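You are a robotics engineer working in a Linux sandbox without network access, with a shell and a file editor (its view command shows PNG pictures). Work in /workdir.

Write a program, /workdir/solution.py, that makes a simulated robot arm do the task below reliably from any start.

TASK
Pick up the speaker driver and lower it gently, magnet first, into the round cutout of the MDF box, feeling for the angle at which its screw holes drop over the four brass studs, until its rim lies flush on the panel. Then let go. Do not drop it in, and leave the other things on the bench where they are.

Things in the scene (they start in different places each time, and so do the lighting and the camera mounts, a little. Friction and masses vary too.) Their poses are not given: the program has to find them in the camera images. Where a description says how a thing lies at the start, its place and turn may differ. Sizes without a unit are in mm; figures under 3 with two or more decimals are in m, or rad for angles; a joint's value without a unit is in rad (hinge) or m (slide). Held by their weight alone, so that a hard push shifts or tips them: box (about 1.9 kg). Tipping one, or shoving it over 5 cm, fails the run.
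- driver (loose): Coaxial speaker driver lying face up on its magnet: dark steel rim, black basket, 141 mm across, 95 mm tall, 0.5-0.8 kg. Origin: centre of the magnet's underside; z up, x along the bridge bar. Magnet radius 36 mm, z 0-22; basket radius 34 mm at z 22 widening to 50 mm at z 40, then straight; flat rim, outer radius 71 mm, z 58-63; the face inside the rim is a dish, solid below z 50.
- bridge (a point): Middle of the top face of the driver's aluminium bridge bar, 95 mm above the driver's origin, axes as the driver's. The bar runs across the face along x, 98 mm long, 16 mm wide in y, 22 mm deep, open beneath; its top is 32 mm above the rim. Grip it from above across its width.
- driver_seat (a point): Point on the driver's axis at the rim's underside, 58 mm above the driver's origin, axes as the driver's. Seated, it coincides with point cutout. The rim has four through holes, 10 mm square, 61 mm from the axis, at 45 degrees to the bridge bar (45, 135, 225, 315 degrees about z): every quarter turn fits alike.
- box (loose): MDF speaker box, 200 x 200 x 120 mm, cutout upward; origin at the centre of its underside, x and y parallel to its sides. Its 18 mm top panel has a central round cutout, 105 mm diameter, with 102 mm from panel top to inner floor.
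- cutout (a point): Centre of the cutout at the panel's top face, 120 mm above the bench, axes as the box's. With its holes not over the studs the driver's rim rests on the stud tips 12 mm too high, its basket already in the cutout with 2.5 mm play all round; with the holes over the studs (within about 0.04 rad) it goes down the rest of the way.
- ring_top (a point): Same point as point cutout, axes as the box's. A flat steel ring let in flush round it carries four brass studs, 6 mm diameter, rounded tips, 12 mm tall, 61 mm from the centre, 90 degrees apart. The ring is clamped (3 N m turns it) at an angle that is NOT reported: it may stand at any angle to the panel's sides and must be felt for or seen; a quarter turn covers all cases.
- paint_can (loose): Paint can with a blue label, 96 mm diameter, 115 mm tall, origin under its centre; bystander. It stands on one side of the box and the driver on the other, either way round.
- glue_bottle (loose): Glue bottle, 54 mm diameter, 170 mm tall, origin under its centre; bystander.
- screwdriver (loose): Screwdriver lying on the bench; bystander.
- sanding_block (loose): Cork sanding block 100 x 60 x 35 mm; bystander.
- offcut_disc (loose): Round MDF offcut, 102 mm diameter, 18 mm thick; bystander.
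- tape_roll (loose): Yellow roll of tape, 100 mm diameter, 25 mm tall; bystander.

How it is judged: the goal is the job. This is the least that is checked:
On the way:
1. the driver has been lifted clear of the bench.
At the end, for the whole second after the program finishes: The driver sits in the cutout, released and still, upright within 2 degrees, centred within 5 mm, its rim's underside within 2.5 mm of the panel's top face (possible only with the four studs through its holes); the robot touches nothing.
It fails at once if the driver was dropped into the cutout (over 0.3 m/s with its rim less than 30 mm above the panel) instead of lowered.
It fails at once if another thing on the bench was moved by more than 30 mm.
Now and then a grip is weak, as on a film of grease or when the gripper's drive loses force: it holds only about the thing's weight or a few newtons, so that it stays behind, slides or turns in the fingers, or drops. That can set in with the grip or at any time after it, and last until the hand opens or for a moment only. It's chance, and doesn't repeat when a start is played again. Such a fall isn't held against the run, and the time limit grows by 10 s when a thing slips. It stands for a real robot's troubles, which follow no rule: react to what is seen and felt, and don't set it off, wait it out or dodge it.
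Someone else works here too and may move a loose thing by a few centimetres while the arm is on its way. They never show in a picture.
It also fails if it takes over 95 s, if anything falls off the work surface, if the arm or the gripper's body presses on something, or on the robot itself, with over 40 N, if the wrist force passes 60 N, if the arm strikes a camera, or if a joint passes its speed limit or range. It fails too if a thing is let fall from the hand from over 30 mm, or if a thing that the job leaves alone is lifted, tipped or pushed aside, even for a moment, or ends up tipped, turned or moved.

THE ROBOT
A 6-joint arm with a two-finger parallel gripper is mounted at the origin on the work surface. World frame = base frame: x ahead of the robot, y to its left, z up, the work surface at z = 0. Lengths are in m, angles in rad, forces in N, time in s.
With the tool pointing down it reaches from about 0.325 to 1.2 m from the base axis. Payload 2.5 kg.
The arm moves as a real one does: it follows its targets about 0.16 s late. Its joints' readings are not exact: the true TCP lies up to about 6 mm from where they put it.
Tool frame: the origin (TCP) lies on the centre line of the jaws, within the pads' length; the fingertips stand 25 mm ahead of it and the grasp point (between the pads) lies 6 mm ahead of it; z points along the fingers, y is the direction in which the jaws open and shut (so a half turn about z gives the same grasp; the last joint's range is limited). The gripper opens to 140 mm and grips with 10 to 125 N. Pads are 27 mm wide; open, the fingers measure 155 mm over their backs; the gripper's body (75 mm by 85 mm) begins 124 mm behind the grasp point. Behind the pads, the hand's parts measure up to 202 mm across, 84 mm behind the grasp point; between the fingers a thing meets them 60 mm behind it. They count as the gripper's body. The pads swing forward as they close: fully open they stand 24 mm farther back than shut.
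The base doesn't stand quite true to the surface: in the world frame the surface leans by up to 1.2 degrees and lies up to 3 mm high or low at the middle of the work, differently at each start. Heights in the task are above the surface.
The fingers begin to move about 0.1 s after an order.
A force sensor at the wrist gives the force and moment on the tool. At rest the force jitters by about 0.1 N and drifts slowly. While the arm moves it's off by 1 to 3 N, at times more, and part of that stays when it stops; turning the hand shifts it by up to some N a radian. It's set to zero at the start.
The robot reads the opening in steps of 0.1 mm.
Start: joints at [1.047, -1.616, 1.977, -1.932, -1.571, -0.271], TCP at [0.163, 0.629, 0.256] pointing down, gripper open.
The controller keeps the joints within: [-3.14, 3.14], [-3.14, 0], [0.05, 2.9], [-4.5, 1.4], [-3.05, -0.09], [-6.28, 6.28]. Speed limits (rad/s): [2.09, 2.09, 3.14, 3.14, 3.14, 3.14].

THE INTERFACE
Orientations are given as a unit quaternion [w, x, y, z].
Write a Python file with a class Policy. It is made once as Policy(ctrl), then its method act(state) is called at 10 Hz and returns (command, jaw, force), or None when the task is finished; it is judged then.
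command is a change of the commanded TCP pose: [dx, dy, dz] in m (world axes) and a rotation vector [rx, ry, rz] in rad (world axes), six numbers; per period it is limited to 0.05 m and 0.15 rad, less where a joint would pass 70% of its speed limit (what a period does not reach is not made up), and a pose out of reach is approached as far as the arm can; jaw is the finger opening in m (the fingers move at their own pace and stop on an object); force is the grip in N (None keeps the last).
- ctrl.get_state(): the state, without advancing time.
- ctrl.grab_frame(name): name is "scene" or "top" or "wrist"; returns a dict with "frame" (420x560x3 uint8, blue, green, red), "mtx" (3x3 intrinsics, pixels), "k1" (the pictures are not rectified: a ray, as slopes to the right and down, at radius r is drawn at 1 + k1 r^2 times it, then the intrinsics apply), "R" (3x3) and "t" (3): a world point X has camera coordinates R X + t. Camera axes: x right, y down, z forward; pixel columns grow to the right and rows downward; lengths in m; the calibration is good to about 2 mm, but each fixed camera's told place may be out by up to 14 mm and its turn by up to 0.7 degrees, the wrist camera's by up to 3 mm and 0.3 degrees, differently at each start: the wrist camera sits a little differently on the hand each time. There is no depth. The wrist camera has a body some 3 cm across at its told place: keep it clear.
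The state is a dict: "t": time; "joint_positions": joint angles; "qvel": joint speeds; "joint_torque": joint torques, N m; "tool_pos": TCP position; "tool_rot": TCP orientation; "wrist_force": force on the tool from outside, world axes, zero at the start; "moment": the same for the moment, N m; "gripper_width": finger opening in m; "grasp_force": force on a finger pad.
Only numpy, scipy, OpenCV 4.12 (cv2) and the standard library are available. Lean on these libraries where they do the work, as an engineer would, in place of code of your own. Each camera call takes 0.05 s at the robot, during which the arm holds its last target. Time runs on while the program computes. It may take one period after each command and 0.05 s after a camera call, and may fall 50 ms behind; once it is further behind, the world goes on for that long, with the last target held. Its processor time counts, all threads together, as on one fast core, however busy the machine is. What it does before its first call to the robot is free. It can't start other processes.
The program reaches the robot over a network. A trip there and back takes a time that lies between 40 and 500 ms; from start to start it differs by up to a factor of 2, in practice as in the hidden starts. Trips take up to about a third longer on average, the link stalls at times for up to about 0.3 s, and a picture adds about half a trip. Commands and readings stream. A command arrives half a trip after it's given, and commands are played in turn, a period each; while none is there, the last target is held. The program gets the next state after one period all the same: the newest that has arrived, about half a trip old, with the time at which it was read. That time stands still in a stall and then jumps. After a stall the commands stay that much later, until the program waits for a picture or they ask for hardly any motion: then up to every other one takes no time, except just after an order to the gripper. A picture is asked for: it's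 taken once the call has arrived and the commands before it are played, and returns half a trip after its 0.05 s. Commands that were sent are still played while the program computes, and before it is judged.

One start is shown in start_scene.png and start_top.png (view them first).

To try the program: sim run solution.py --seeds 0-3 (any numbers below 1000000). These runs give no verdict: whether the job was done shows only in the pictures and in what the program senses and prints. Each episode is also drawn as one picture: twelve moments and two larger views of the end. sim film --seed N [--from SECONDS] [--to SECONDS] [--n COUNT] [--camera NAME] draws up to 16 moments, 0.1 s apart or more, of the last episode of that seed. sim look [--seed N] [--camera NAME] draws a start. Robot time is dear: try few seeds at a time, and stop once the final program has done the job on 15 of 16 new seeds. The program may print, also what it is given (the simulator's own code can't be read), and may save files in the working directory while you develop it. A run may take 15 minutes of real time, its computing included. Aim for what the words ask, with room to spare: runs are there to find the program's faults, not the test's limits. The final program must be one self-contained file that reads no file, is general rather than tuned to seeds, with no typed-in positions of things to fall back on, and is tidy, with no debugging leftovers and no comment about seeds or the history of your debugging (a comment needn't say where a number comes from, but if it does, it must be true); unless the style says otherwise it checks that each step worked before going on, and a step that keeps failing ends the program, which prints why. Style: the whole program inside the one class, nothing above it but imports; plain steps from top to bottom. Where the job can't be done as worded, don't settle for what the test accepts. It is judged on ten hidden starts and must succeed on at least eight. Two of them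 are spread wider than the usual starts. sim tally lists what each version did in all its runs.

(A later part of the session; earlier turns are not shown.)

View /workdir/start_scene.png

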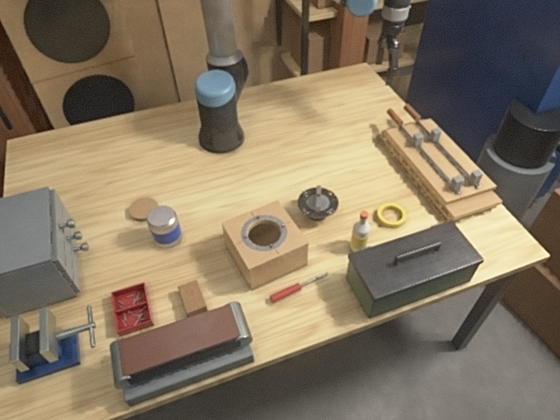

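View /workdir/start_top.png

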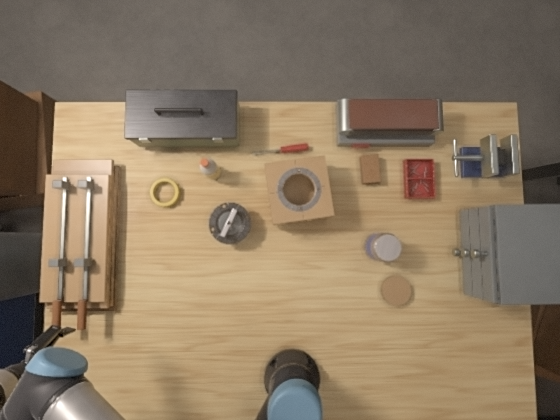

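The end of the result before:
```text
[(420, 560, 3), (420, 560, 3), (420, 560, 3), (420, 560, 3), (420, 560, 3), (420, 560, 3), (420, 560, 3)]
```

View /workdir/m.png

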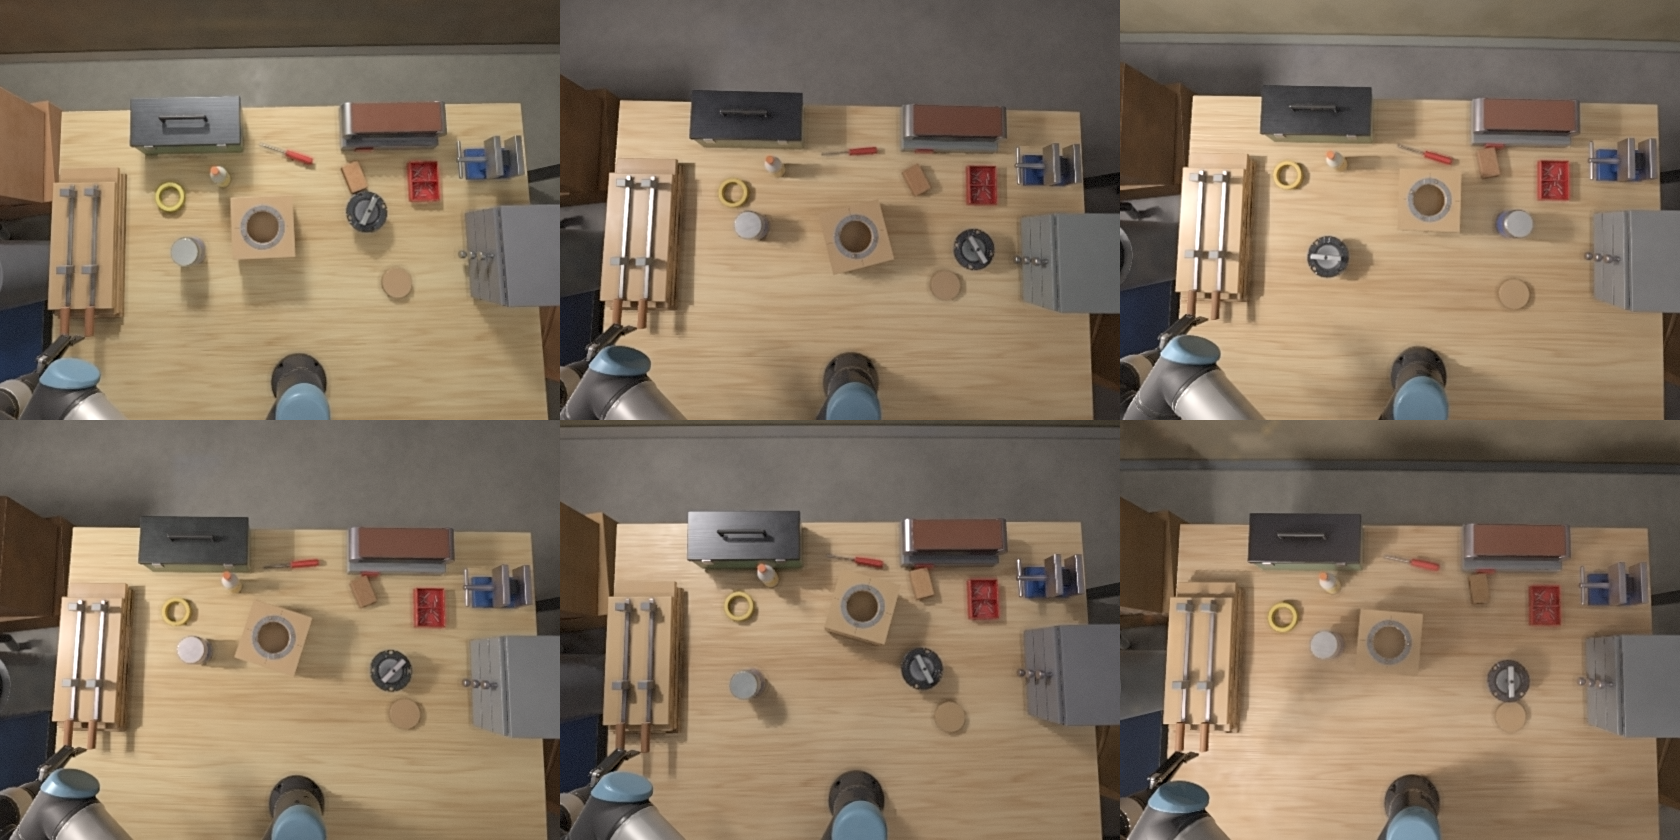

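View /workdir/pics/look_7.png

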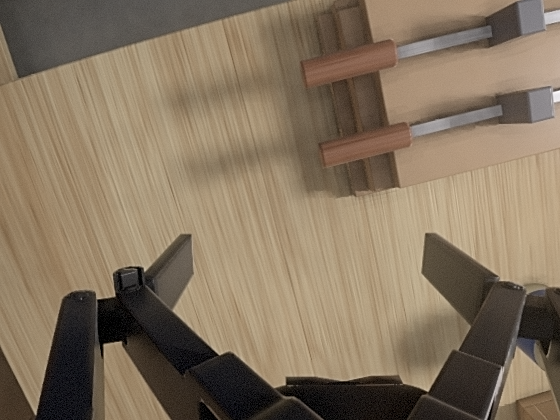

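```bash
cd /workdir; mkdir -p d; cat > probe0.py <<'E'
import numpy as np, pickle, time
class Policy:
    def __init__(s, ctrl):
        s.c=ctrl
    def act(s, st):
        out={'st':st}
        for n in ('top','scene','wrist'):
            out[n]=s.c.grab_frame(n)
            print(n,{k:np.round(v,4).tolist() for k,v in out[n].items() if k!='frame'}, s.c.get_state()['t'])
        print(st)
        pickle.dump(out,open('/workdir/d/p0_%d.pkl'%(time.time()*1000),'wb'))
        return None
E
sim run probe0.py --seeds 1-2; ls d
```

```text
seed 1: ran (2.14 s)
  peaks (forces smoothed over 0.04 s; joint_speed as a share of its limit): {'wrist_N': 0.04, 'joint_speed': 0.0}
  printed:
    top {'mtx': [[353.9674, 0.0, 280.1398], [0.0, 353.9674, 207.1286], [0.0, 0.0, 1.0]], 'k1': -0.0143, 'R': [[-0.02, -0.9998, -0.0065], [-0.9966, 0.0204, -0.0797], [0.0798, 0.0048, -0.9968]], 't': [0.0806, 0.5844, 1.2082]} 0.1917
    scene {'mtx': [[437.3082, 0.0, 287.2275], [0.0, 437.3082, 215.8508], [0.0, 0.0, 1.0]], 'k1': -0.0187, 'R': [[0.346, 0.9382, 0.0039], [0.6955, -0.2537, -0.6722], [-0.6297, 0.2353, -0.7403]], 't': [-0.2669, -0.3328, 1.8185]} 0.4667
    wrist {'mtx': [[348.6131, 0.0, 280.9438], [0.0, 348.6131, 205.3634], [0.0, 0.0, 1.0]], 'k1': -0.0534, 'R': [[0.9682, -0.25, 0.0004], [-0.2437, -0.9437, 0.2238], [-0.0556, -0.2168, -0.9746]], 't': [0.0176, 0.6041, 0.6071]} 0.7667
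    {'t': 0.0, 'joint_positions': array([ 1.04700048, -1.61629816,  1.97740056, -1.93190237, -1.57079834,
           -0.27099818]), 'qvel': array([ 1.00321600e-05, -6.66195739e-06, -8.55714861e-04,  2.20727859e-04,
            9.18969932e-04,  8.17923148e-04]), 'joint_torque': array([-8.46675217e-01, -3.91262147e+01, -4.48391146e+01, -4.32225159e+00,
            5.49770887e-03,  3.40687566e-02]), 'tool_pos': array([0.16258281, 0.62935349, 0.25621238]), 'tool_rot': array([2.43865820e-07, 7.90605361e-01, 6.12326026e-01, 2.06931652e-06]), 'wrist_force': array([0., 0., 0.]), 'moment': array([0.01030295, 0.00686824, 0.00388226]), 'grasp_force': 0.0, 'gripper_width': 0.139948}
seed 2: ran (1.93 s)
  peaks (forces smoothed over 0.04 s; joint_speed as a share of its limit): {'wrist_N': 0.04, 'joint_speed': 0.0}
  printed:
    top {'mtx': [[353.9674, 0.0, 280.1398], [0.0, 353.9674, 207.1286], [0.0, 0.0, 1.0]], 'k1': -0.0143, 'R': [[0.0132, -0.9999, 0.0102], [-0.995, -0.0142, -0.0985], [0.0986, -0.0089, -0.9951]], 't': [0.0377, 0.6037, 1.2102]} 0.2333
    scene {'mtx': [[437.3082, 0.0, 287.2275], [0.0, 437.3082, 215.8508], [0.0, 0.0, 1.0]], 'k1': -0.0187, 'R': [[0.3216, 0.9469, 0.0059], [0.7211, -0.2409, -0.6496], [-0.6136, 0.2131, -0.7603]], 't': [-0.2409, -0.3564, 1.8287]} 0.4167
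    wrist {'mtx': [[348.6131, 0.0, 280.9438], [0.0, 348.6131, 205.3634], [0.0, 0.0, 1.0]], 'k1': -0.0534, 'R': [[0.9682, -0.25, 0.0004], [-0.2437, -0.9437, 0.2238], [-0.0556, -0.2168, -0.9746]], 't': [0.0176, 0.6041, 0.6071]} 0.5917
    {'t': 0.0, 'joint_positions': array([ 1.0470053 , -1.61629811,  1.97740272, -1.93189926, -1.57080218,
           -0.27099539]), 'qvel': array([-0.00027108, -0.00029728,  0.00051269,  0.00016777,  0.00096438,
           -0.00090793]), 'joint_torque': array([ 3.19754261e-01, -4.09966011e+01, -4.44573373e+01, -4.27474476e+00,
           -8.01117188e-03, -2.61994740e-02]), 'tool_pos': array([0.1625798 , 0.62935172, 0.25621056]), 'tool_rot': array([3.02405187e-06, 7.90604741e-01, 6.12326827e-01, 3.31750801e-07]), 'wrist_force': array([0., 0., 0.]), 'moment': array([-0.00015816,  0.00149679,  0.00112872]), 'grasp_force': 0.0, 'gripper_width': 0.139948}
2 run
p0_1799217564750.pkl
p0_1799217565076.pkl
```

```bash
cd /workdir; cat > a.py <<'E'
import pickle,glob,numpy as np,cv2
from scipy.spatial.transform import Rotation as Ro
np.set_printoptions(precision=4,suppress=True)
for f in sorted(glob.glob('d/p0*')):
    o=pickle.load(open(f,'rb'))
    st=o['st'];q=st['tool_rot'];Rt=Ro.from_quat(q,scalar_first=True).as_matrix()
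    print(Rt)
    for n in('top','scene','wrist'):
        c=o[n];C=-c['R'].T@c['t'];print(n,C)
    print('cam in tool',Rt.T@(C-st['tool_pos']));print(Rt.T@c['R'].T)
    c=o['top']
    for uv,z in (((263,227),.12),((366,212),.063),((855-560,237),.12),((973-560,249),.063),((560,300),.2),((110,250),0.05),((460,256),.15)):
        r=c['R'].T@np.linalg.inv(c['mtx'])@[*uv,1];C=-c['R'].T@c['t'];print(uv,C+r*(z-C[2])/r[2])
E
python3 a.py
```

```text
[[ 0.2501  0.9682  0.    ]
 [ 0.9682 -0.2501 -0.    ]
 [-0.      0.     -1.    ]]
top [0.4809 0.057  1.2633]
scene [ 1.4566 -0.2476  1.1602]
wrist [0.1639 0.7061 0.4565]
cam in tool [ 0.0746 -0.0179 -0.2003]
[[ 0.0001 -0.9746 -0.2238]
 [ 1.      0.      0.0004]
 [-0.0004 -0.2238  0.9746]]
(263, 227) [0.5289 0.1013 0.12  ]
(366, 212) [ 0.5873 -0.2468  0.063 ]
(295, 237) [ 0.4982 -0.0023  0.12  ]
(413, 249) [ 0.4639 -0.4048  0.063 ]
(560, 300) [ 0.3213 -0.7861  0.2   ]
(110, 250) [0.447  0.6206 0.05  ]
(460, 256) [ 0.4453 -0.5186  0.15  ]
[[ 0.2501  0.9682  0.    ]
 [ 0.9682 -0.2501  0.    ]
 [ 0.      0.     -1.    ]]
top [0.4876 0.0628 1.2514]
scene [ 1.4689 -0.2619  1.1236]
wrist [0.1639 0.7061 0.4565]
cam in tool [ 0.0746 -0.0179 -0.2003]
[[ 0.0001 -0.9746 -0.2238]
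 [ 1.      0.      0.0004]
 [-0.0004 -0.2238  0.9746]]
(263, 227) [0.5157 0.1243 0.12  ]
(366, 212) [ 0.5605 -0.2195  0.063 ]
(295, 237) [0.4818 0.0229 0.12  ]
(413, 249) [ 0.4339 -0.3708  0.063 ]
(560, 300) [ 0.2846 -0.7393  0.2   ]
(110, 250) [0.4501 0.647  0.05  ]
(460, 256) [ 0.4136 -0.4823  0.15  ]
```

```bash
cd /workdir; cat > probe1.py <<'E'
import numpy as np, pickle, time, cv2
from scipy.spatial.transform import Rotation as Ro
class Policy:
    def __init__(s, ctrl):
        s.c=ctrl; s.g=s.run(); s.out=[]; s.log=[]
    def act(s, st):
        s.st=st; s.log.append((st, getattr(s,'p',None)))
        try: return next(s.g)
        except StopIteration:
            pickle.dump((s.out,s.log),open('/workdir/d/p1_%d.pkl'%(time.time()*1000),'wb'))
            return None
    def grab(s,n,tag):
        f=s.c.grab_frame(n); f['st']=s.c.get_state(); f['tag']=tag; s.out.append(f); return f
    def proj(s,f,X):
        d=np.array([f['k1'],0,0,0.]); Y=X@f['R'].T+f['t']; xy=Y[...,:2]/Y[...,2:]
        xy=xy*(1+f['k1']*(xy**2).sum(-1,keepdims=True))
        return (xy*np.diag(f['mtx'])[:2]+f['mtx'][:2,2]).astype(np.float32)
    def coarse(s,f):
        res=[]
        px=.003
        gx,gy=np.meshgrid(np.arange(.2,.9,px),np.arange(-.65,.65,px),indexing='ij')
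        r=np.hypot(*np.mgrid[-32:33,-32:33])*px
        band=lambda a,b:((r>a)&(r<b))/((r>a)&(r<b)).sum()
        for z in (.12,.063):
            im=cv2.remap(f['frame'],s.proj(f,np.dstack([gx,gy,gx*0+z])),None,cv2.INTER_LINEAR)
            hsv=cv2.cvtColor(im,cv2.COLOR_BGR2HSV).astype(np.float32)
            m=lambda ch,a,b:cv2.filter2D(hsv[...,ch],-1,band(a,b))
            if z>.1: sc=np.minimum(m(1,.075,.095),m(1,0,.048))-m(1,.055,.068)
            else: sc=(m(2,.076,.09)-m(2,.052,.068))/m(2,.076,.09)
            sc[np.hypot(gx,gy)<.3]=-9
            i=np.unravel_index(sc.argmax(),sc.shape); res.append(np.array([gx[i],gy[i]])); print(res[-1],sc[i])
        return res
    def move(s,p,yaw,jaw=.14):
        p=np.array(p);p0=s.p.copy();y0=s.yaw
        n=int(np.ceil(max(1.6*np.linalg.norm(p-p0)/.04,1.6*abs(yaw-y0)/.13,4)))
        for k in range(1,n+1):
            u=.5-.5*np.cos(np.pi*k/n); q=p0+u*(p-p0); y=y0+u*(yaw-y0)
            c=np.r_[q-s.p,0,0,y-s.yaw]; s.p=q;s.yaw=y
            yield c,jaw,None
        for k in range(8): yield np.zeros(6),jaw,None
        print(round(s.st['t'],2),s.st['tool_pos']-s.p,s.st['wrist_force'])
    def run(s):
        s.p=s.st['tool_pos'].copy();R=Ro.from_quat(s.st['tool_rot'],scalar_first=True).as_matrix();s.yaw=np.arctan2(R[1,0],R[0,0])
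        b,d=s.coarse(s.grab('top','top'));s.grab('scene','scene')
        yield from s.move([b[0]-.04,b[1],.30],0);s.grab('wrist','box');s.grab('top','top');s.grab('scene','scene')
        yield from s.move([b[0]-.04,b[1],.18],0);s.grab('wrist','box')
        yield from s.move([b[0],b[1]-.04,.2],np.pi/2);s.grab('wrist','box')
        yield from s.move([b[0],b[1]+.04,.26],-np.pi/2);s.grab('wrist','box')
        yield from s.move([d[0]-.04,d[1],.26],0);s.grab('wrist','drv')
        yield from s.move([d[0]-.02,d[1],.16],0);s.grab('wrist','drv')
        yield from s.move([d[0],d[1],.16],1.5,.05);s.grab('wrist','drv')
E
sim run probe1.py --seeds 1-3; ls d
```

```text
seed 1: ran (23.26 s, 0.05 s of it while the program computed)
  peaks (forces smoothed over 0.04 s; joint_speed as a share of its limit): {'wrist_N': 2.19, 'joint_speed': 0.56}
  printed:
    [0.518 0.127] 53.41455
    [ 0.563 -0.221] 0.5316919
    3.68 [-4.00243733e-06  4.16168096e-06  1.60237568e-06] [-0.86224648  0.39300962  0.01139663]
    5.84 [-1.00961412e-06 -6.02306132e-07  1.85504255e-05] [-0.88484422 -0.09635131  0.16345248]
    8.94 [ 6.10060044e-07 -3.54741517e-06 -8.86582008e-07] [-0.13851476  0.25984519  0.24961886]
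    13.91 [2.68782840e-06 1.13994108e-06 3.83527692e-06] [-0.74339287  1.40533783  0.19116069]
    16.98 [2.84944992e-06 7.05504015e-06 7.79079269e-07] [-1.09788637  0.24885371 -0.02875856]
    18.61 [-3.26639831e-06 -1.34369914e-06  9.19131196e-06] [-0.92549819 -0.06305221  0.04341407]
    21.58 [-1.86331863e-06 -1.51169226e-06 -2.56138318e-06] [ 0.55762275  0.10033056 -0.15443673]
seed 2: ran (22.94 s, 0.06 s of it while the program computed)
  peaks (forces smoothed over 0.04 s; joint_speed as a share of its limit): {'wrist_N': 2.21, 'joint_speed': 0.59}; upsets: ['driver was moved 19 mm at 17.7 s']
  printed:
    [ 0.5   -0.002] 55.427517
    [ 0.464 -0.41 ] 0.5600465
    4.08 [ 2.36908789e-06 -8.57962539e-07  9.79035838e-07] [-0.20058139 -0.59657942  0.281644  ]
    5.95 [3.11792042e-07 2.18108925e-06 8.83330023e-06] [-0.67063958 -0.2533474   0.21219125]
    8.95 [3.63799453e-06 8.71506758e-07 2.68603145e-06] [ 0.31289128 -0.21765856 -0.24137457]
    13.85 [ 3.95629428e-06 -1.50424619e-06  1.65088184e-06] [-0.91750378 -0.31058042  0.206782  ]
    16.79 [3.23856266e-06 5.07336145e-06 1.81632115e-06] [-0.01581148 -0.2576227  -0.19666608]
    18.5 [7.92562035e-07 4.18217216e-06 4.44716161e-06] [-0.36511996  0.18321417  0.31734404]
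    21.4 [ 2.98693187e-06 -2.99895144e-07  4.78496999e-06] [ 0.03617273  0.14723851 -0.11798811]
seed 3: ran (23.02 s, 0.06 s of it while the program computed)
  peaks (forces smoothed over 0.04 s; joint_speed as a share of its limit): {'wrist_N': 2.16, 'joint_speed': 0.41}; upsets: ['driver was moved 25 mm at 1.8 s']
  printed:
    [ 0.593 -0.029] 52.573174
    [0.398 0.304] 0.52483004
    4.28 [ 5.00445129e-06 -3.19257356e-06  2.56141130e-06] [-0.06609142 -0.29893071 -0.40272297]
    6.12 [ 1.45796856e-06 -2.18959218e-06  3.08957788e-06] [ 0.14300285 -0.57857986 -0.33367223]
    9.11 [ 4.07155397e-06 -9.23588168e-07  1.90196794e-06] [-0.31233563  0.55234549 -0.75810004]
    14.04 [ 5.30058829e-06 -3.72869693e-06  8.67264638e-07] [-0.15090585 -0.59067115 -0.60824376]
    17.1 [ 1.41464719e-05 -1.72493164e-05 -2.39049856e-06] [-0.16261146 -0.51739506 -0.57292403]
    18.59 [ 1.41619810e-06 -5.71626756e-07  6.97556981e-06] [ 0.53395636 -0.92150811 -0.13938794]
    21.47 [ 2.09413432e-06 -1.93943265e-06  7.11203763e-07] [-0.06236327  0.12135963 -0.55341185]
seed 1 drawn, picture: /workdir/pics/film_5_1.png
seed 2 drawn, picture: /workdir/pics/film_5_2.png
seed 3 drawn, picture: /workdir/pics/film_5_3.png
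3 run
p0_1799217564750.pkl
p0_1799217565076.pkl
p1_1799217637987.pkl
p1_1799217638505.pkl
p1_1799217640118.pkl
```

```bash
cd /workdir; cat > a.py <<'E'
import pickle,glob,numpy as np,cv2
for k,f in enumerate(sorted(glob.glob('d/p1*'))):
    o,log=pickle.load(open(f,'rb'))
    im=[x['frame'] for x in o[2:]]
    cv2.imwrite(f'm{k}.png',np.vstack([np.hstack(im[i:i+3]) for i in (0,3,6)]))
E
python3 a.py
```

View /workdir/m0.png

View /workdir/m1.png

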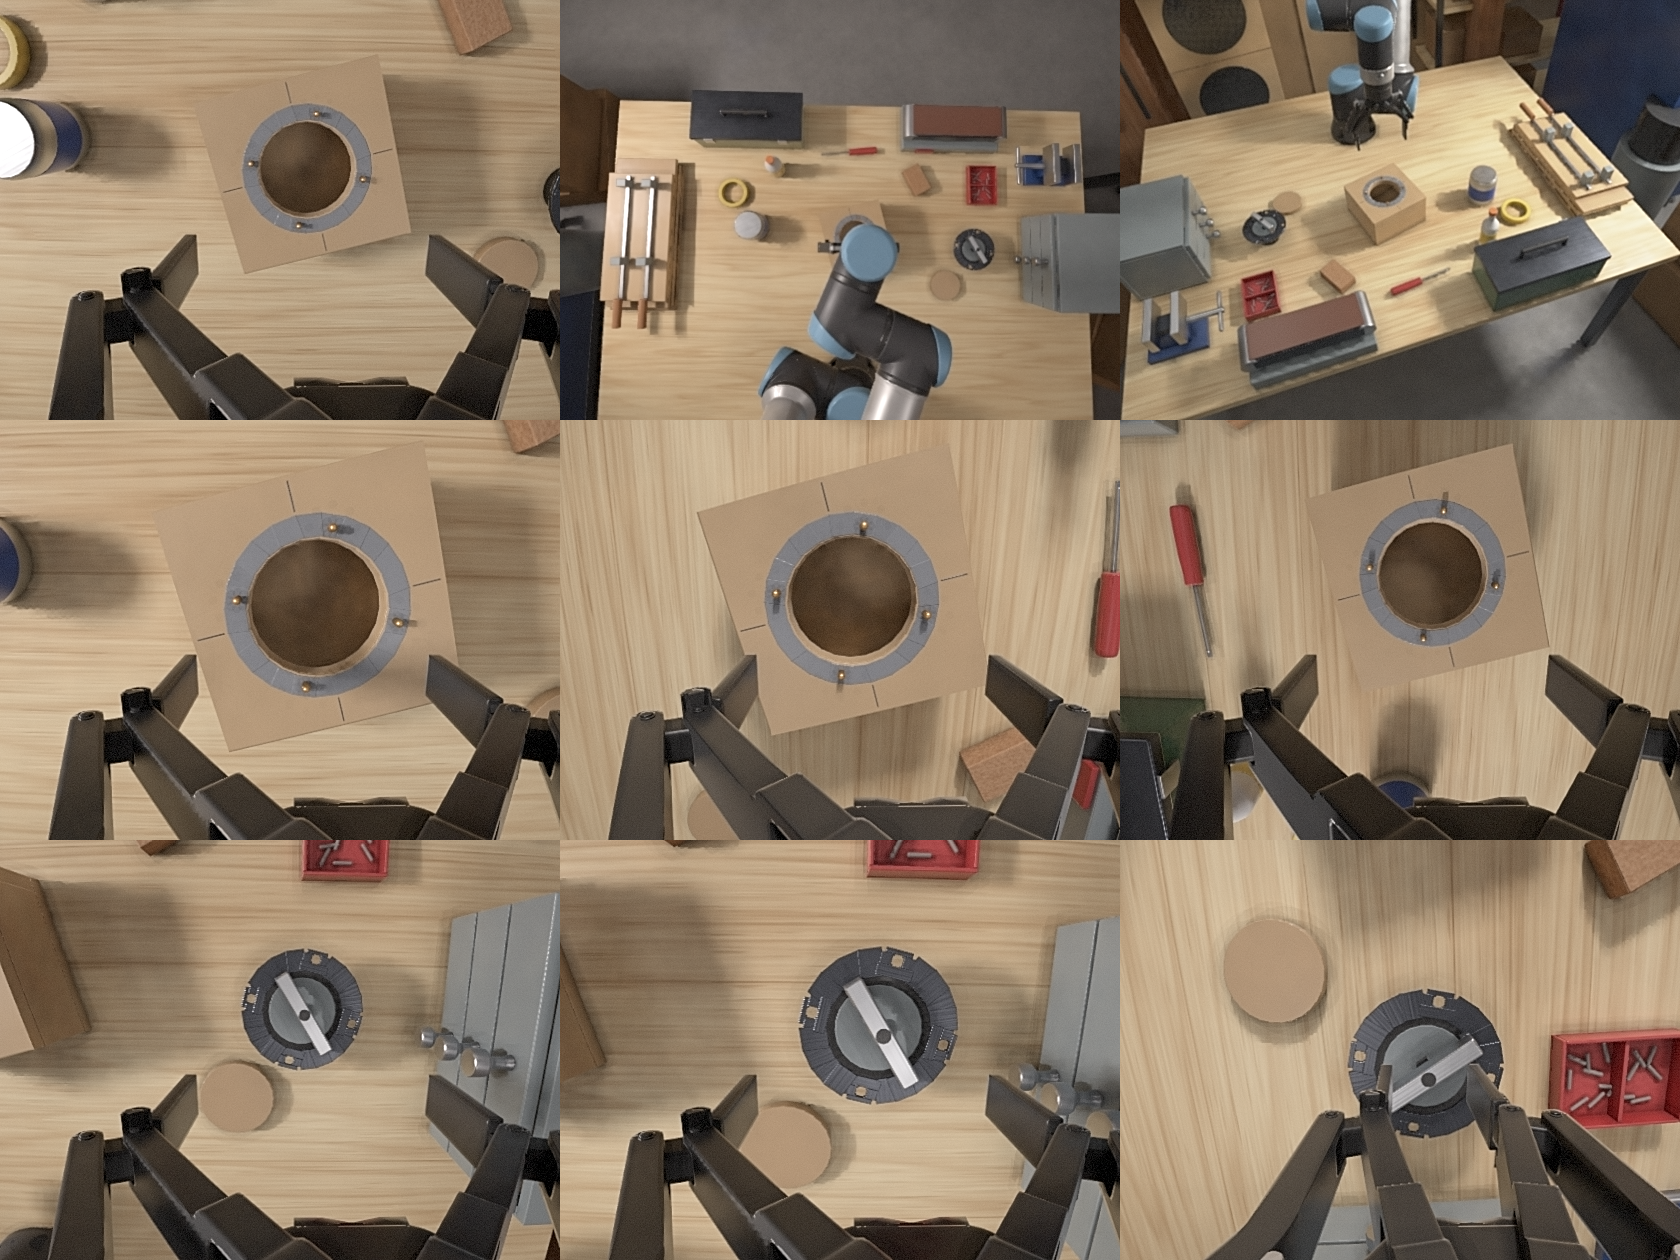

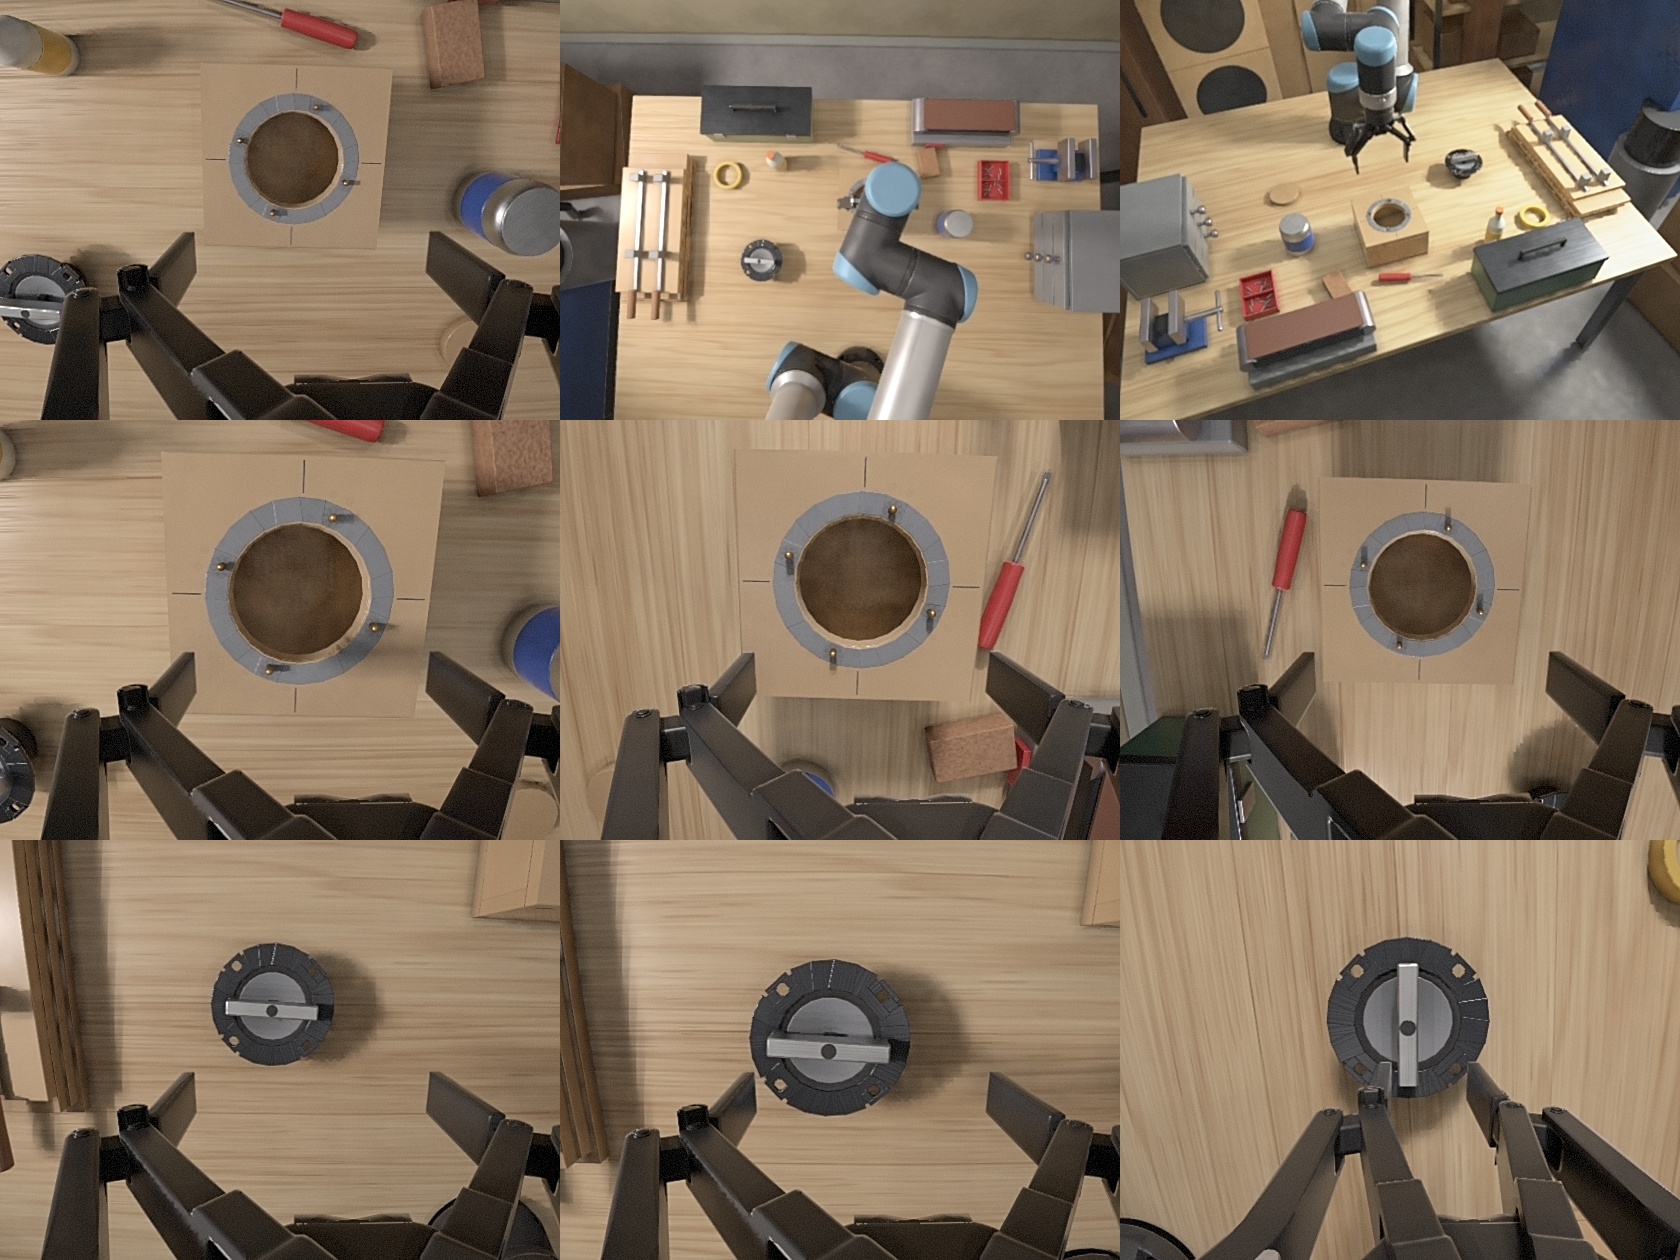

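```bash
cd /workdir; cat > a.py <<'E'
import pickle,glob,numpy as np,cv2
def proj(f,X):
    Y=X@f['R'].T+f['t']; xy=Y[...,:2]/Y[...,2:]
    xy=xy*(1+f['k1']*(xy**2).sum(-1,keepdims=True))
    return (xy*np.diag(f['mtx'])[:2]+f['mtx'][:2,2]).astype(np.float32)
rows=[]
for k,f in enumerate(sorted(glob.glob('d/p1*'))):
    o,log=pickle.load(open(f,'rb'))
    row=[]
    for i,z in((5,.12),(9,.063)):
        x=o[i];c=x['st']['tool_pos']+[.03,0,0]
        gx,gy=np.meshgrid(np.arange(.1,-.1,-.0005),np.arange(.1,-.1,-.0005),indexing='ij')
        im=cv2.remap(x['frame'],proj(x,np.dstack([gx+c[0],gy+c[1],gx*0+z])),None,cv2.INTER_CUBIC)
        w=np.clip((im[...,2].astype(int)-im[...,0])*2+60,0,255).astype(np.uint8)
        row+=[im,cv2.cvtColor(w,cv2.COLOR_GRAY2BGR)]
    rows.append(np.hstack(row))
cv2.imwrite('m.png',np.vstack(rows))
E
python3 a.py
```

View /workdir/m.png

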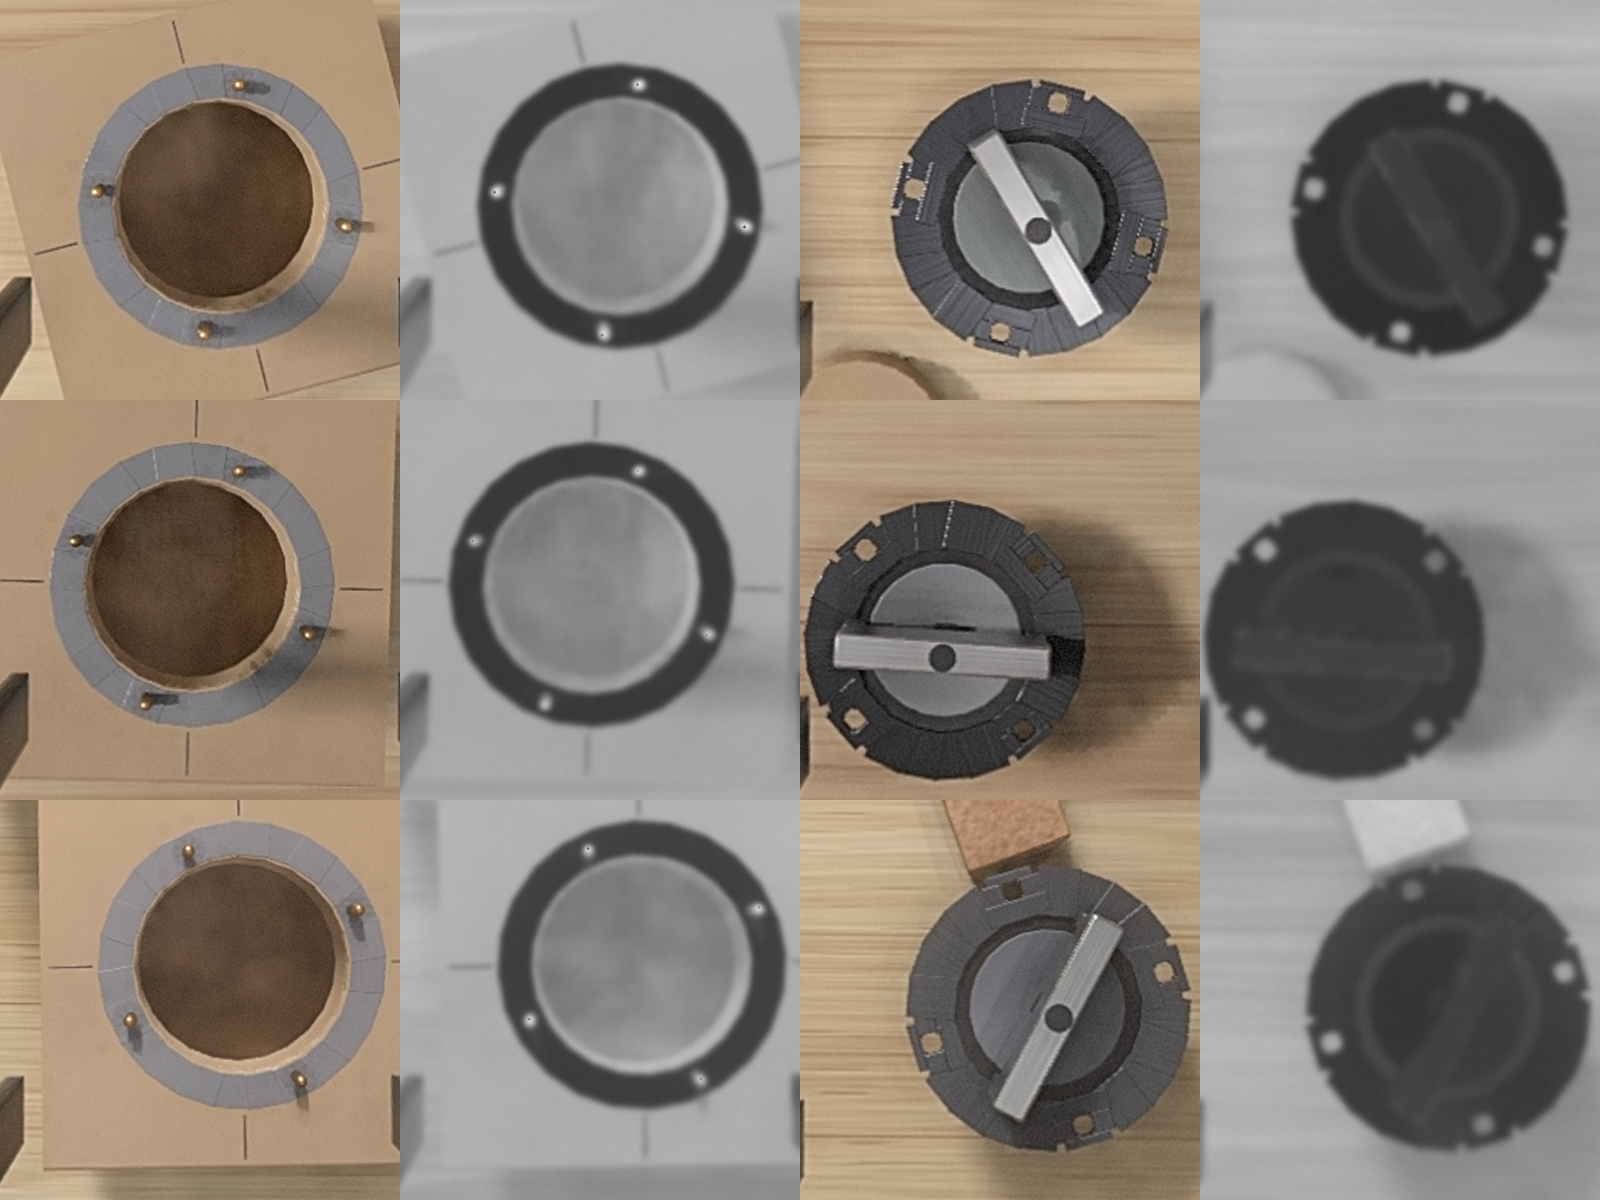

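```bash
cd /workdir; cat > v.py <<'E'
import pickle,glob,numpy as np,cv2,time
from scipy.optimize import least_squares
np.set_printoptions(precision=2,suppress=True,linewidth=150)
def proj(f,X):
    Y=X@f['R'].T+f['t']; xy=Y[...,:2]/Y[...,2:]
    xy=xy*(1+f['k1']*(xy**2).sum(-1,keepdims=True))
    return (xy*np.diag(f['mtx'])[:2]+f['mtx'][:2,2]).astype(np.float32)
def warm(f): return f['frame'][...,2].astype(np.float32)-f['frame'][...,0]
def samp(f,im,X): return cv2.remap(im,proj(f,X),None,cv2.INTER_LINEAR)
def polar(c,a,r): return c+np.dstack([np.outer(np.cos(a),r),np.outer(np.sin(a),r),np.zeros((len(a),len(r)))])
def search(f,c,ring):
    px=.002
    gx,gy=np.mgrid[-.15:.15:px,-.15:.15:px];X=c+np.dstack([gx,gy,0*gx])
    r=np.hypot(*np.mgrid[-45:46,-45:46])*px
    w=samp(f,warm(f),X)
    m=lambda a,b:cv2.filter2D(w,-1,((r>a)&(r<b))/((r>a)&(r<b)).sum())
    sc=m(.073,.083)-m(.057,.067)
    return X[np.unravel_index(sc.argmax(),sc.shape)]
def circle(f,c,R):
    w=cv2.GaussianBlur(warm(f),(0,0),.7);C=-f['R'].T@f['t'];a=np.radians(np.arange(0,360,2.))
    for band in(.008,.004,.003):
        r=R+np.arange(-band,band,.0001);P=polar(c,a,r)
        g=np.gradient(cv2.GaussianBlur(samp(f,w,P),(0,0),sigmaX=4,sigmaY=.1),axis=1)
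        k=g.argmax(1);ok=(g.max(1)>.4)&(k>3)&(k<len(r)-4)
        d=P[np.arange(len(a)),k][ok]-C
        res=lambda c:np.linalg.norm((C+d*((c[2]-C[2])/d[:,2:])-c)[:,:2],axis=1)-R
        c=least_squares(res,c,loss='cauchy',f_scale=.0005,x_scale=.001).x
    e=res(c)
    return c,(abs(e)<.001).sum()/len(a),np.median(abs(e)),d,C,np.median(g.max(1))
def spots(f,c,h):
    a=np.radians(np.arange(0,360,.25))
    w=samp(f,warm(f),polar(c+[0,0,h],a,np.arange(.0585,.0636,.0005))).mean(1)
    w=w.reshape(4,-1).mean(0);w=cv2.GaussianBlur(np.tile(w,3)[None],(0,0),8)[0,360:720]
    return w.argmax()*.25,w.max()-np.median(w)
if __name__=='__main__':
  for k,f in enumerate(sorted(glob.glob('d/p1*'))):
    o,log=pickle.load(open(f,'rb'))
    for x in o:
        if x['tag'] not in('box','drv'):continue
        ring=x['tag']=='box'
        t=time.time()
        c=search(x,np.r_[x['st']['tool_pos'][:2],.12 if ring else .063],ring)
        c,fr,e,d,C,g=circle(x,c,.071 if ring else .070)
        print(x['tag'],c*1000,round(fr,2),round(e*1000,2),round(g,2),np.array([spots(x,c,h) for h in ((.006,.009,.012) if ring else (0,-.0025))]).ravel(),'depth',round(C[2]-c[2],3),round(time.time()-t,3))
E
python3 v.py
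```

```text
box [486.65 -12.32 119.8 ] 1.0 0.13 0.98 [82.   38.73 82.   38.23 82.   36.33] depth 0.381 0.033
box [487.04 -11.77 119.69] 1.0 0.2 1.45 [82.   50.09 82.   48.77 82.   43.66] depth 0.261 0.025
box [490.83 -12.44 119.45] 1.0 0.11 1.37 [82.   49.23 82.   48.22 82.   44.16] depth 0.281 0.024
box [487.43  -8.05 120.13] 1.0 0.11 1.08 [82.   39.24 82.   38.73 82.   36.73] depth 0.34 0.022
drv [ 447.04 -416.48   57.3 ] 0.92 0.25 0.87 [75.75 41.19 75.75 41.53] depth 0.403 0.023
drv [ 464.07 -425.11   56.91] 0.93 0.17 1.2 [76.   47.89 76.   48.63] depth 0.303 0.024
drv [ 467.37 -425.5    56.73] 0.76 0.2 1.18 [75.75 42.58 76.   43.15] depth 0.304 0.024
box [590.21 -24.56 119.98] 1.0 0.11 0.94 [68.   29.2  68.25 28.94 68.25 27.79] depth 0.38 0.027
box [590.83 -24.57 119.89] 1.0 0.11 1.37 [68.25 38.95 68.25 38.56 68.25 35.31] depth 0.26 0.026
box [591.35 -24.14 120.25] 1.0 0.1 1.31 [68.   39.44 68.   38.41 68.   35.13] depth 0.28 0.027
box [590.42 -23.8  120.23] 1.0 0.18 1.04 [68.25 32.29 68.25 32.36 68.25 31.05] depth 0.34 0.026
drv [387.18 331.89  62.4 ] 0.92 0.21 0.81 [41.25 31.34 41.25 31.65] depth 0.398 0.023
drv [387.79 331.92  61.99] 0.92 0.2 1.02 [41.25 34.43 41.25 34.99] depth 0.298 0.021
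drv [387.91 332.55  62.47] 0.86 0.19 1.13 [41.25 35.67 41.25 36.04] depth 0.298 0.021
box [525.75 106.57 123.31] 1.0 0.18 0.9 [26.   29.29 26.   28.78 26.   27.3 ] depth 0.377 0.02
box [526.13 106.77 123.19] 1.0 0.19 1.36 [26.   39.68 26.   38.02 26.   33.61] depth 0.257 0.02
box [525.89 103.8  122.78] 1.0 0.11 1.24 [26.25 35.17 26.25 34.97 26.   32.02] depth 0.278 0.02
box [528.96 106.7  123.09] 1.0 0.11 1.07 [26.   35.   26.   34.68 26.   33.27] depth 0.337 0.019
drv [ 568.89 -244.61   67.15] 0.85 0.22 0.72 [16.75 28.   16.75 28.45] depth 0.393 0.017
drv [ 569.53 -244.43   66.83] 0.87 0.21 0.98 [16.75 33.1  16.75 34.14] depth 0.293 0.02
drv [ 569.07 -246.5    66.86] 0.7 0.32 0.91 [16.75 23.45 16.75 24.32] depth 0.293 0.02
```

```bash
cd /workdir; cat > solution.py <<'E'
import cv2
import numpy as np
from scipy.optimize import least_squares
from scipy.spatial.transform import Rotation


class Policy:
    RIM_TOP = 0.063
    RIM_UNDER = 0.058
    BAR_TOP = 0.095
    PANEL = 0.120
    STUD_HEIGHT = 0.012
    BOLT_RADIUS = 0.061
    RIM_RADIUS = 0.070
    RING_RADIUS = 0.071
    GRIP_HEIGHT = 0.024
    TRAVEL_Z = 0.28
    JAW_OPEN = 0.06

    def __init__(self, ctrl):
        self.ctrl = ctrl
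        self.state = ctrl.get_state()
        self.pos = np.array(self.state["tool_pos"])
        self.yaw = self.tool_yaw()
        self.jaw, self.grip = 0.14, 60.0
        self.steps = self.run()

    def act(self, state):
        self.state = state
        return next(self.steps, None)

    def run(self):
        top = self.ctrl.grab_frame("top")
        box = self.search(top, [0.55, 0, self.PANEL], (0.35, 0.6), True)
        drv = self.search(top, [0.55, 0, self.RIM_TOP], (0.35, 0.6), False)
        yield from self.move([box[0] - 0.07, box[1] + 0.018, self.TRAVEL_Z-.04], 0)
        f = yield from self.look()
        box, q = self.fit_circle(f, self.search(f, box, (.08, .08), True), self.RING_RADIUS)
        studs, s = self.spot_angle(f, box + [0, 0, 0.008])
        print('box', box, q, studs, s)
        self.jaw = self.JAW_OPEN
        yield from self.move([drv[0] - 0.07, drv[1] + 0.018, self.TRAVEL_Z-.04], 0)
        f = yield from self.look()
        drv, q = self.fit_circle(f, self.search(f, drv, (.08, .08), False), self.RIM_RADIUS)
        bar = self.bar_angle(f, drv)
        print('drv', drv, q, bar)
        yaw = self.nearest(bar, -np.sign(drv[1]) * 0.8, np.pi)
        yield from self.move(drv + [0, 0, 0.08], yaw)
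        f = yield from self.look()
        drv, q = self.fit_circle(f, self.search(f, drv, (.05, .05), False), self.RIM_RADIUS)
        bar = self.bar_angle(f, drv)
        print('drv', drv, q, bar)
        yaw = self.nearest(bar, yaw, np.pi)
        yield from self.move(drv + [0, 0, 0.08], yaw)
        yield from self.move(drv + [0, 0, self.GRIP_HEIGHT], yaw, 0.08)
        f = yield from self.look()
        self.jaw = 0
        yield from self.hold(12)
        f = yield from self.look()
        yield from self.move(self.pos + [0, 0, 0.02], yaw, 0.08)
        f = yield from self.look()
        yield from self.move([*self.pos[:2], self.TRAVEL_Z], yaw)
        yaw = self.nearest(studs + np.pi / 4, yaw / 2, np.pi / 2)
        ahead = np.array([np.cos(yaw), np.sin(yaw), 0])
        yield from self.move(np.r_[box[:2], self.TRAVEL_Z] - 0.07 * ahead, yaw)
        f = yield from self.look()
        arc = yaw + np.radians(np.arange(-95, 96, 2))
        box2, q = self.fit_circle(f, box, self.RING_RADIUS, arc)
        rim, q2 = self.fit_circle(f, self.pos - [0, 0, self.GRIP_HEIGHT], self.RIM_RADIUS, arc)
        print('box', box2, q, 'hand', rim - self.pos, q2)
        seat = np.r_[box2[:2], box[2] + 0.005] - (rim - self.pos)
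        yield from self.move([*seat[:2], self.TRAVEL_Z - .03], yaw)
        yield from self.move(seat + [0, 0, 0.03], yaw, .08)
        f = yield from self.look()
        f0 = self.state["wrist_force"]
        while self.pos[2] > seat[2] - 0.008 and np.linalg.norm(self.state["wrist_force"] - f0) < 14:
            z = max(self.pos[2] - 0.001, self.state["tool_pos"][2] - (0.001 if self.pos[2] < seat[2] + .004 else .002))
            yield self.command([*seat[:2], min(z, self.pos[2])], yaw)
        yield from self.hold(8)
        print('down', self.state["tool_pos"] - seat, self.state["wrist_force"] - f0)
        f = yield from self.look()
        self.jaw = self.JAW_OPEN
        yield from self.hold(10)
        yield from self.move(self.pos + [0, 0, 0.07], yaw, 0.15)
        f = yield from self.look()
        print(self.fit_circle(f, box + [0, 0, .005], self.RIM_RADIUS))

    def tool_yaw(self):
        rot = Rotation.from_quat(self.state["tool_rot"], scalar_first=True).as_matrix()
        return np.arctan2(rot[1, 0], rot[0, 0])

    @staticmethod
    def nearest(angle, reference, period):
        return angle + period * np.round((reference - angle) / period)

    def command(self, pos, yaw):
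        change = np.r_[pos - self.pos, 0, 0, yaw - self.yaw]
        self.pos, self.yaw = np.array(pos, float), yaw
        return change, self.jaw, self.grip

    def hold(self, periods):
        for _ in range(periods):
            yield self.command(self.pos, self.yaw)

    def move(self, pos, yaw, speed=0.35):
        start, start_yaw = self.pos, self.yaw
        way, turn = np.asarray(pos) - start, yaw - start_yaw
        length = np.linalg.norm(way)
        periods = int(np.ceil(10 * max(np.pi / 2 * length / speed, np.pi / 2 * abs(turn) / 1.2, 2 * np.sqrt(length), 0.1)))
        for share in 0.5 - 0.5 * np.cos(np.pi * np.arange(1, periods + 1) / periods):
            yield self.command(start + share * way, start_yaw + share * turn)

    def settle(self):
        for _ in range(25):
            if np.linalg.norm(self.state["tool_pos"] - self.pos) < 0.0004 and np.abs(self.state["qvel"]).max() < 0.01:
                return
            yield from self.hold(1)

    def look(self):
        yield from self.settle()
        return self.ctrl.grab_frame("wrist")

    @staticmethod
    def warmth(shot):
        return shot["frame"][..., 2].astype(np.float32) - shot["frame"][..., 0]

    @staticmethod
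    def sample(shot, image, points):
        local = points @ shot["R"].T + shot["t"]
        rays = local[..., :2] / local[..., 2:]
        rays *= 1 + shot["k1"] * np.sum(rays ** 2, axis=-1, keepdims=True)
        pixels = rays * np.diag(shot["mtx"])[:2] + shot["mtx"][:2, 2]
        return cv2.remap(image, pixels.astype(np.float32), None, cv2.INTER_LINEAR)

    @staticmethod
    def polar(centre, angles, radii):
        outward = np.stack([np.cos(angles), np.sin(angles), 0 * angles], axis=-1)
        return centre + outward[:, None] * radii[:, None]

    def search(self, shot, around, span, ring):
        cell, pad = 0.003, 30
        nx, ny = (np.array(span) / cell).astype(int) + pad
        x, y = np.mgrid[-nx:nx + 1, -ny:ny + 1] * cell
        grid = around + np.dstack([x, y, 0 * x])
        radius = np.hypot(*np.mgrid[-pad:pad + 1, -pad:pad + 1]) * cell
        warmth = np.clip(self.sample(shot, self.warmth(shot), grid), 0, 40)

        def band(inner, outer):
            kernel = (radius > inner) & (radius < outer)
            return cv2.filter2D(warmth, -1, kernel / kernel.sum())

        steel, outside, inside = band(0.056, 0.067), band(0.074, 0.086), band(0, 0.045)
        score = np.minimum(outside, inside) - steel if ring else outside - 2 * steel - inside
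        score, grid = score[pad:-pad, pad:-pad], grid[pad:-pad, pad:-pad]
        score[np.hypot(grid[..., 0], grid[..., 1]) < 0.25] = -np.inf
        return grid[np.unravel_index(score.argmax(), score.shape)]

    def fit_circle(self, shot, centre, radius, angles=np.radians(np.arange(0, 360, 2))):
        warmth = cv2.GaussianBlur(self.warmth(shot), (0, 0), 0.7)
        eye = -shot["R"].T @ shot["t"]

        def misfit(c, rays):
            return np.linalg.norm((eye + rays * (c[2] - eye[2]) / rays[:, 2:] - c)[:, :2], axis=1) - radius

        for reach in (0.008, 0.004, 0.003):
            points = self.polar(centre, angles, radius + np.arange(-reach, reach, 0.0001))
            profiles = cv2.GaussianBlur(self.sample(shot, warmth, points), (0, 1), sigmaX=4)
            slope = np.gradient(profiles, axis=1)
            edge = slope.argmax(axis=1)
            clear = (slope.max(axis=1) > 0.4) & (edge > 3) & (edge < slope.shape[1] - 4)
            if clear.sum() < 10:
                return centre, 0.0
            rays = points[clear, edge[clear]] - eye
            centre = least_squares(misfit, centre, args=(rays,), loss="cauchy", f_scale=0.0005, x_scale=0.001).x
        return centre, np.sum(np.abs(misfit(centre, rays)) < 0.001) / len(angles)

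    def spot_angle(self, shot, centre):
        angles = np.radians(np.arange(0, 360, 0.25))
        radii = self.BOLT_RADIUS + np.linspace(-0.0025, 0.0025, 11)
        profile = self.sample(shot, self.warmth(shot), self.polar(centre, angles, radii)).mean(axis=1)
        profile = profile.reshape(4, -1).mean(axis=0)
        profile = cv2.GaussianBlur(np.tile(profile, 3)[None], (0, 0), 8)[0, 360:720]
        return angles[profile.argmax()], profile.max() - np.median(profile)

    def bar_angle(self, shot, rim):
        holes, _ = self.spot_angle(shot, rim - [0, 0, 0.0025])
        angles = holes + np.pi / 4 + np.arange(4) * np.pi / 2
        points = self.polar(rim + [0, 0, self.BAR_TOP - self.RIM_TOP], angles, np.linspace(0.038, 0.046, 9))
        grey = self.sample(shot, cv2.cvtColor(shot["frame"], cv2.COLOR_BGR2GRAY), points).mean(axis=1)
        return angles[np.argmax(grey[:2] + grey[2:])]
E
cat > wrap.txt <<'E'


import pickle, time
np.set_printoptions(precision=4, suppress=True, linewidth=170)
_P = Policy
class _C:
    def __init__(s, c): s.c = c; s.shots = []; s.own=None
    def get_state(s): return s.c.get_state()
    def grab_frame(s, n):
        f = s.c.grab_frame(n); s.shots.append(dict(f, cam=n, st=s.c.get_state(), pos=s.own.pos.copy(), yaw=s.own.yaw)); return f
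class Policy(_P):
    def __init__(s, ctrl):
        s._log = []; c=_C(ctrl); c.own=s
        super().__init__(c)
        s._name='/workdir/d/r_%.4f.pkl'
    def act(s, st):
        try: r = super().act(st)
        except Exception:
            import traceback; print(traceback.format_exc()); r=None
        s._log.append((st, s.pos.copy(), s.yaw, s.jaw, s.grip))
        if r is None:
            n='/workdir/d/r_%d.pkl' % (time.time()*1000%1e9)
            pickle.dump((s.ctrl.shots, s._log), open(n, 'wb')); print(n)
        return r
E
cat > show.py <<'E'
import pickle,sys,numpy as np,cv2
np.set_printoptions(precision=2,suppress=True,linewidth=170)
shots,log=pickle.load(open(sys.argv[1],'rb'))
im=[cv2.putText(x['frame'].copy(),'%d t=%.1f'%(i,x['st']['t']),(5,20),0,.7,(0,0,255),2) for i,x in enumerate(shots)]
im+= [im[0]*0]*(-len(im)%4)
cv2.imwrite('m.png',np.vstack([np.hstack(im[i:i+4]) for i in range(0,len(im),4)]))
if len(sys.argv)>2:
  for st,p,y,j,g in log:
    if float(sys.argv[2])<=st['t']<=float(sys.argv[3]): print('%.2f'%st['t'],p*1000,(st['tool_pos']-p)*1000,'%.3f'%y,st['wrist_force'],st['moment'],'w %.1f gf %.1f'%(st['gripper_width']*1000,st['grasp_force']),j,g)
E
cat solution.py wrap.txt > dev.py; sim run dev.py --seeds 1-3
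```

```text
seed 1: ran (38.7 s, 0.07 s of it while the program computed)
  peaks (forces smoothed over 0.04 s; joint_speed as a share of its limit): {'wrist_N': 15.42, 'joint_speed': 0.35}
  printed:
    box [0.5259 0.1066 0.1229] 1.0 0.4537856055185257 34.85976
    drv [ 0.5687 -0.2444  0.0668] 0.8611111111111112 2.648537139901395
    drv [ 0.5708 -0.2445  0.0671] 0.7777777777777778 2.6398104936414235
    box [0.5265 0.107  0.123 ] 1.0 hand [ 0.0004  0.0009 -0.0263] 0.8854166666666666
    down [ 0.0007 -0.0001 -0.0004] [-4.2107  0.5073 20.2983]
    (array([0.5277, 0.107 , 0.1318]), np.float64(0.8111111111111111))
    /workdir/d/r_217916658.pkl
seed 2: ran (37.47 s, 0.07 s of it while the program computed)
  peaks (forces smoothed over 0.04 s; joint_speed as a share of its limit): {'wrist_N': 15.25, 'joint_speed': 0.41}; upsets: ['driver was moved 19 mm at 7.1 s']
  printed:
    box [ 0.4867 -0.0121  0.1197] 1.0 1.4311699866353502 43.56756
    drv [ 0.4468 -0.4164  0.0571] 0.9166666666666666 3.6782813985780494
    drv [ 0.4651 -0.4257  0.0567] 0.8333333333333334 3.6826447217080354
    box [ 0.4883 -0.0133  0.1194] 1.0 hand [ 0.0007 -0.0001 -0.0249] 0.8854166666666666
    down [ 0.0007 -0.0003 -0.0005] [-3.7686  1.222  19.8849]
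    (array([ 0.4895, -0.0125,  0.1288]), np.float64(0.8111111111111111))
    /workdir/d/r_217912238.pkl
seed 3: stopped at 11.82 s: the force at the wrist passed 60 N (11.82 s, 0.07 s of it while the program computed)
  peaks (forces smoothed over 0.04 s; joint_speed as a share of its limit): {'wrist_N': 64.15, 'joint_speed': 0.37}; upsets: ['driver was moved 25 mm at 1.7 s']
  printed:
    box [ 0.5905 -0.0246  0.12  ] 1.0 1.1868238913561442 32.949287
    drv [0.8612 0.4661 0.115 ] 0.1388888888888889 2.617993877991494
    drv [0.8541 0.4739 0.108 ] 0.13333333333333333 0.8944812416470939
seed 1 drawn, picture: /workdir/pics/film_8_1.png
seed 2 drawn, picture: /workdir/pics/film_8_2.png
seed 3 drawn, picture: /workdir/pics/film_8_3.png
3 run
```

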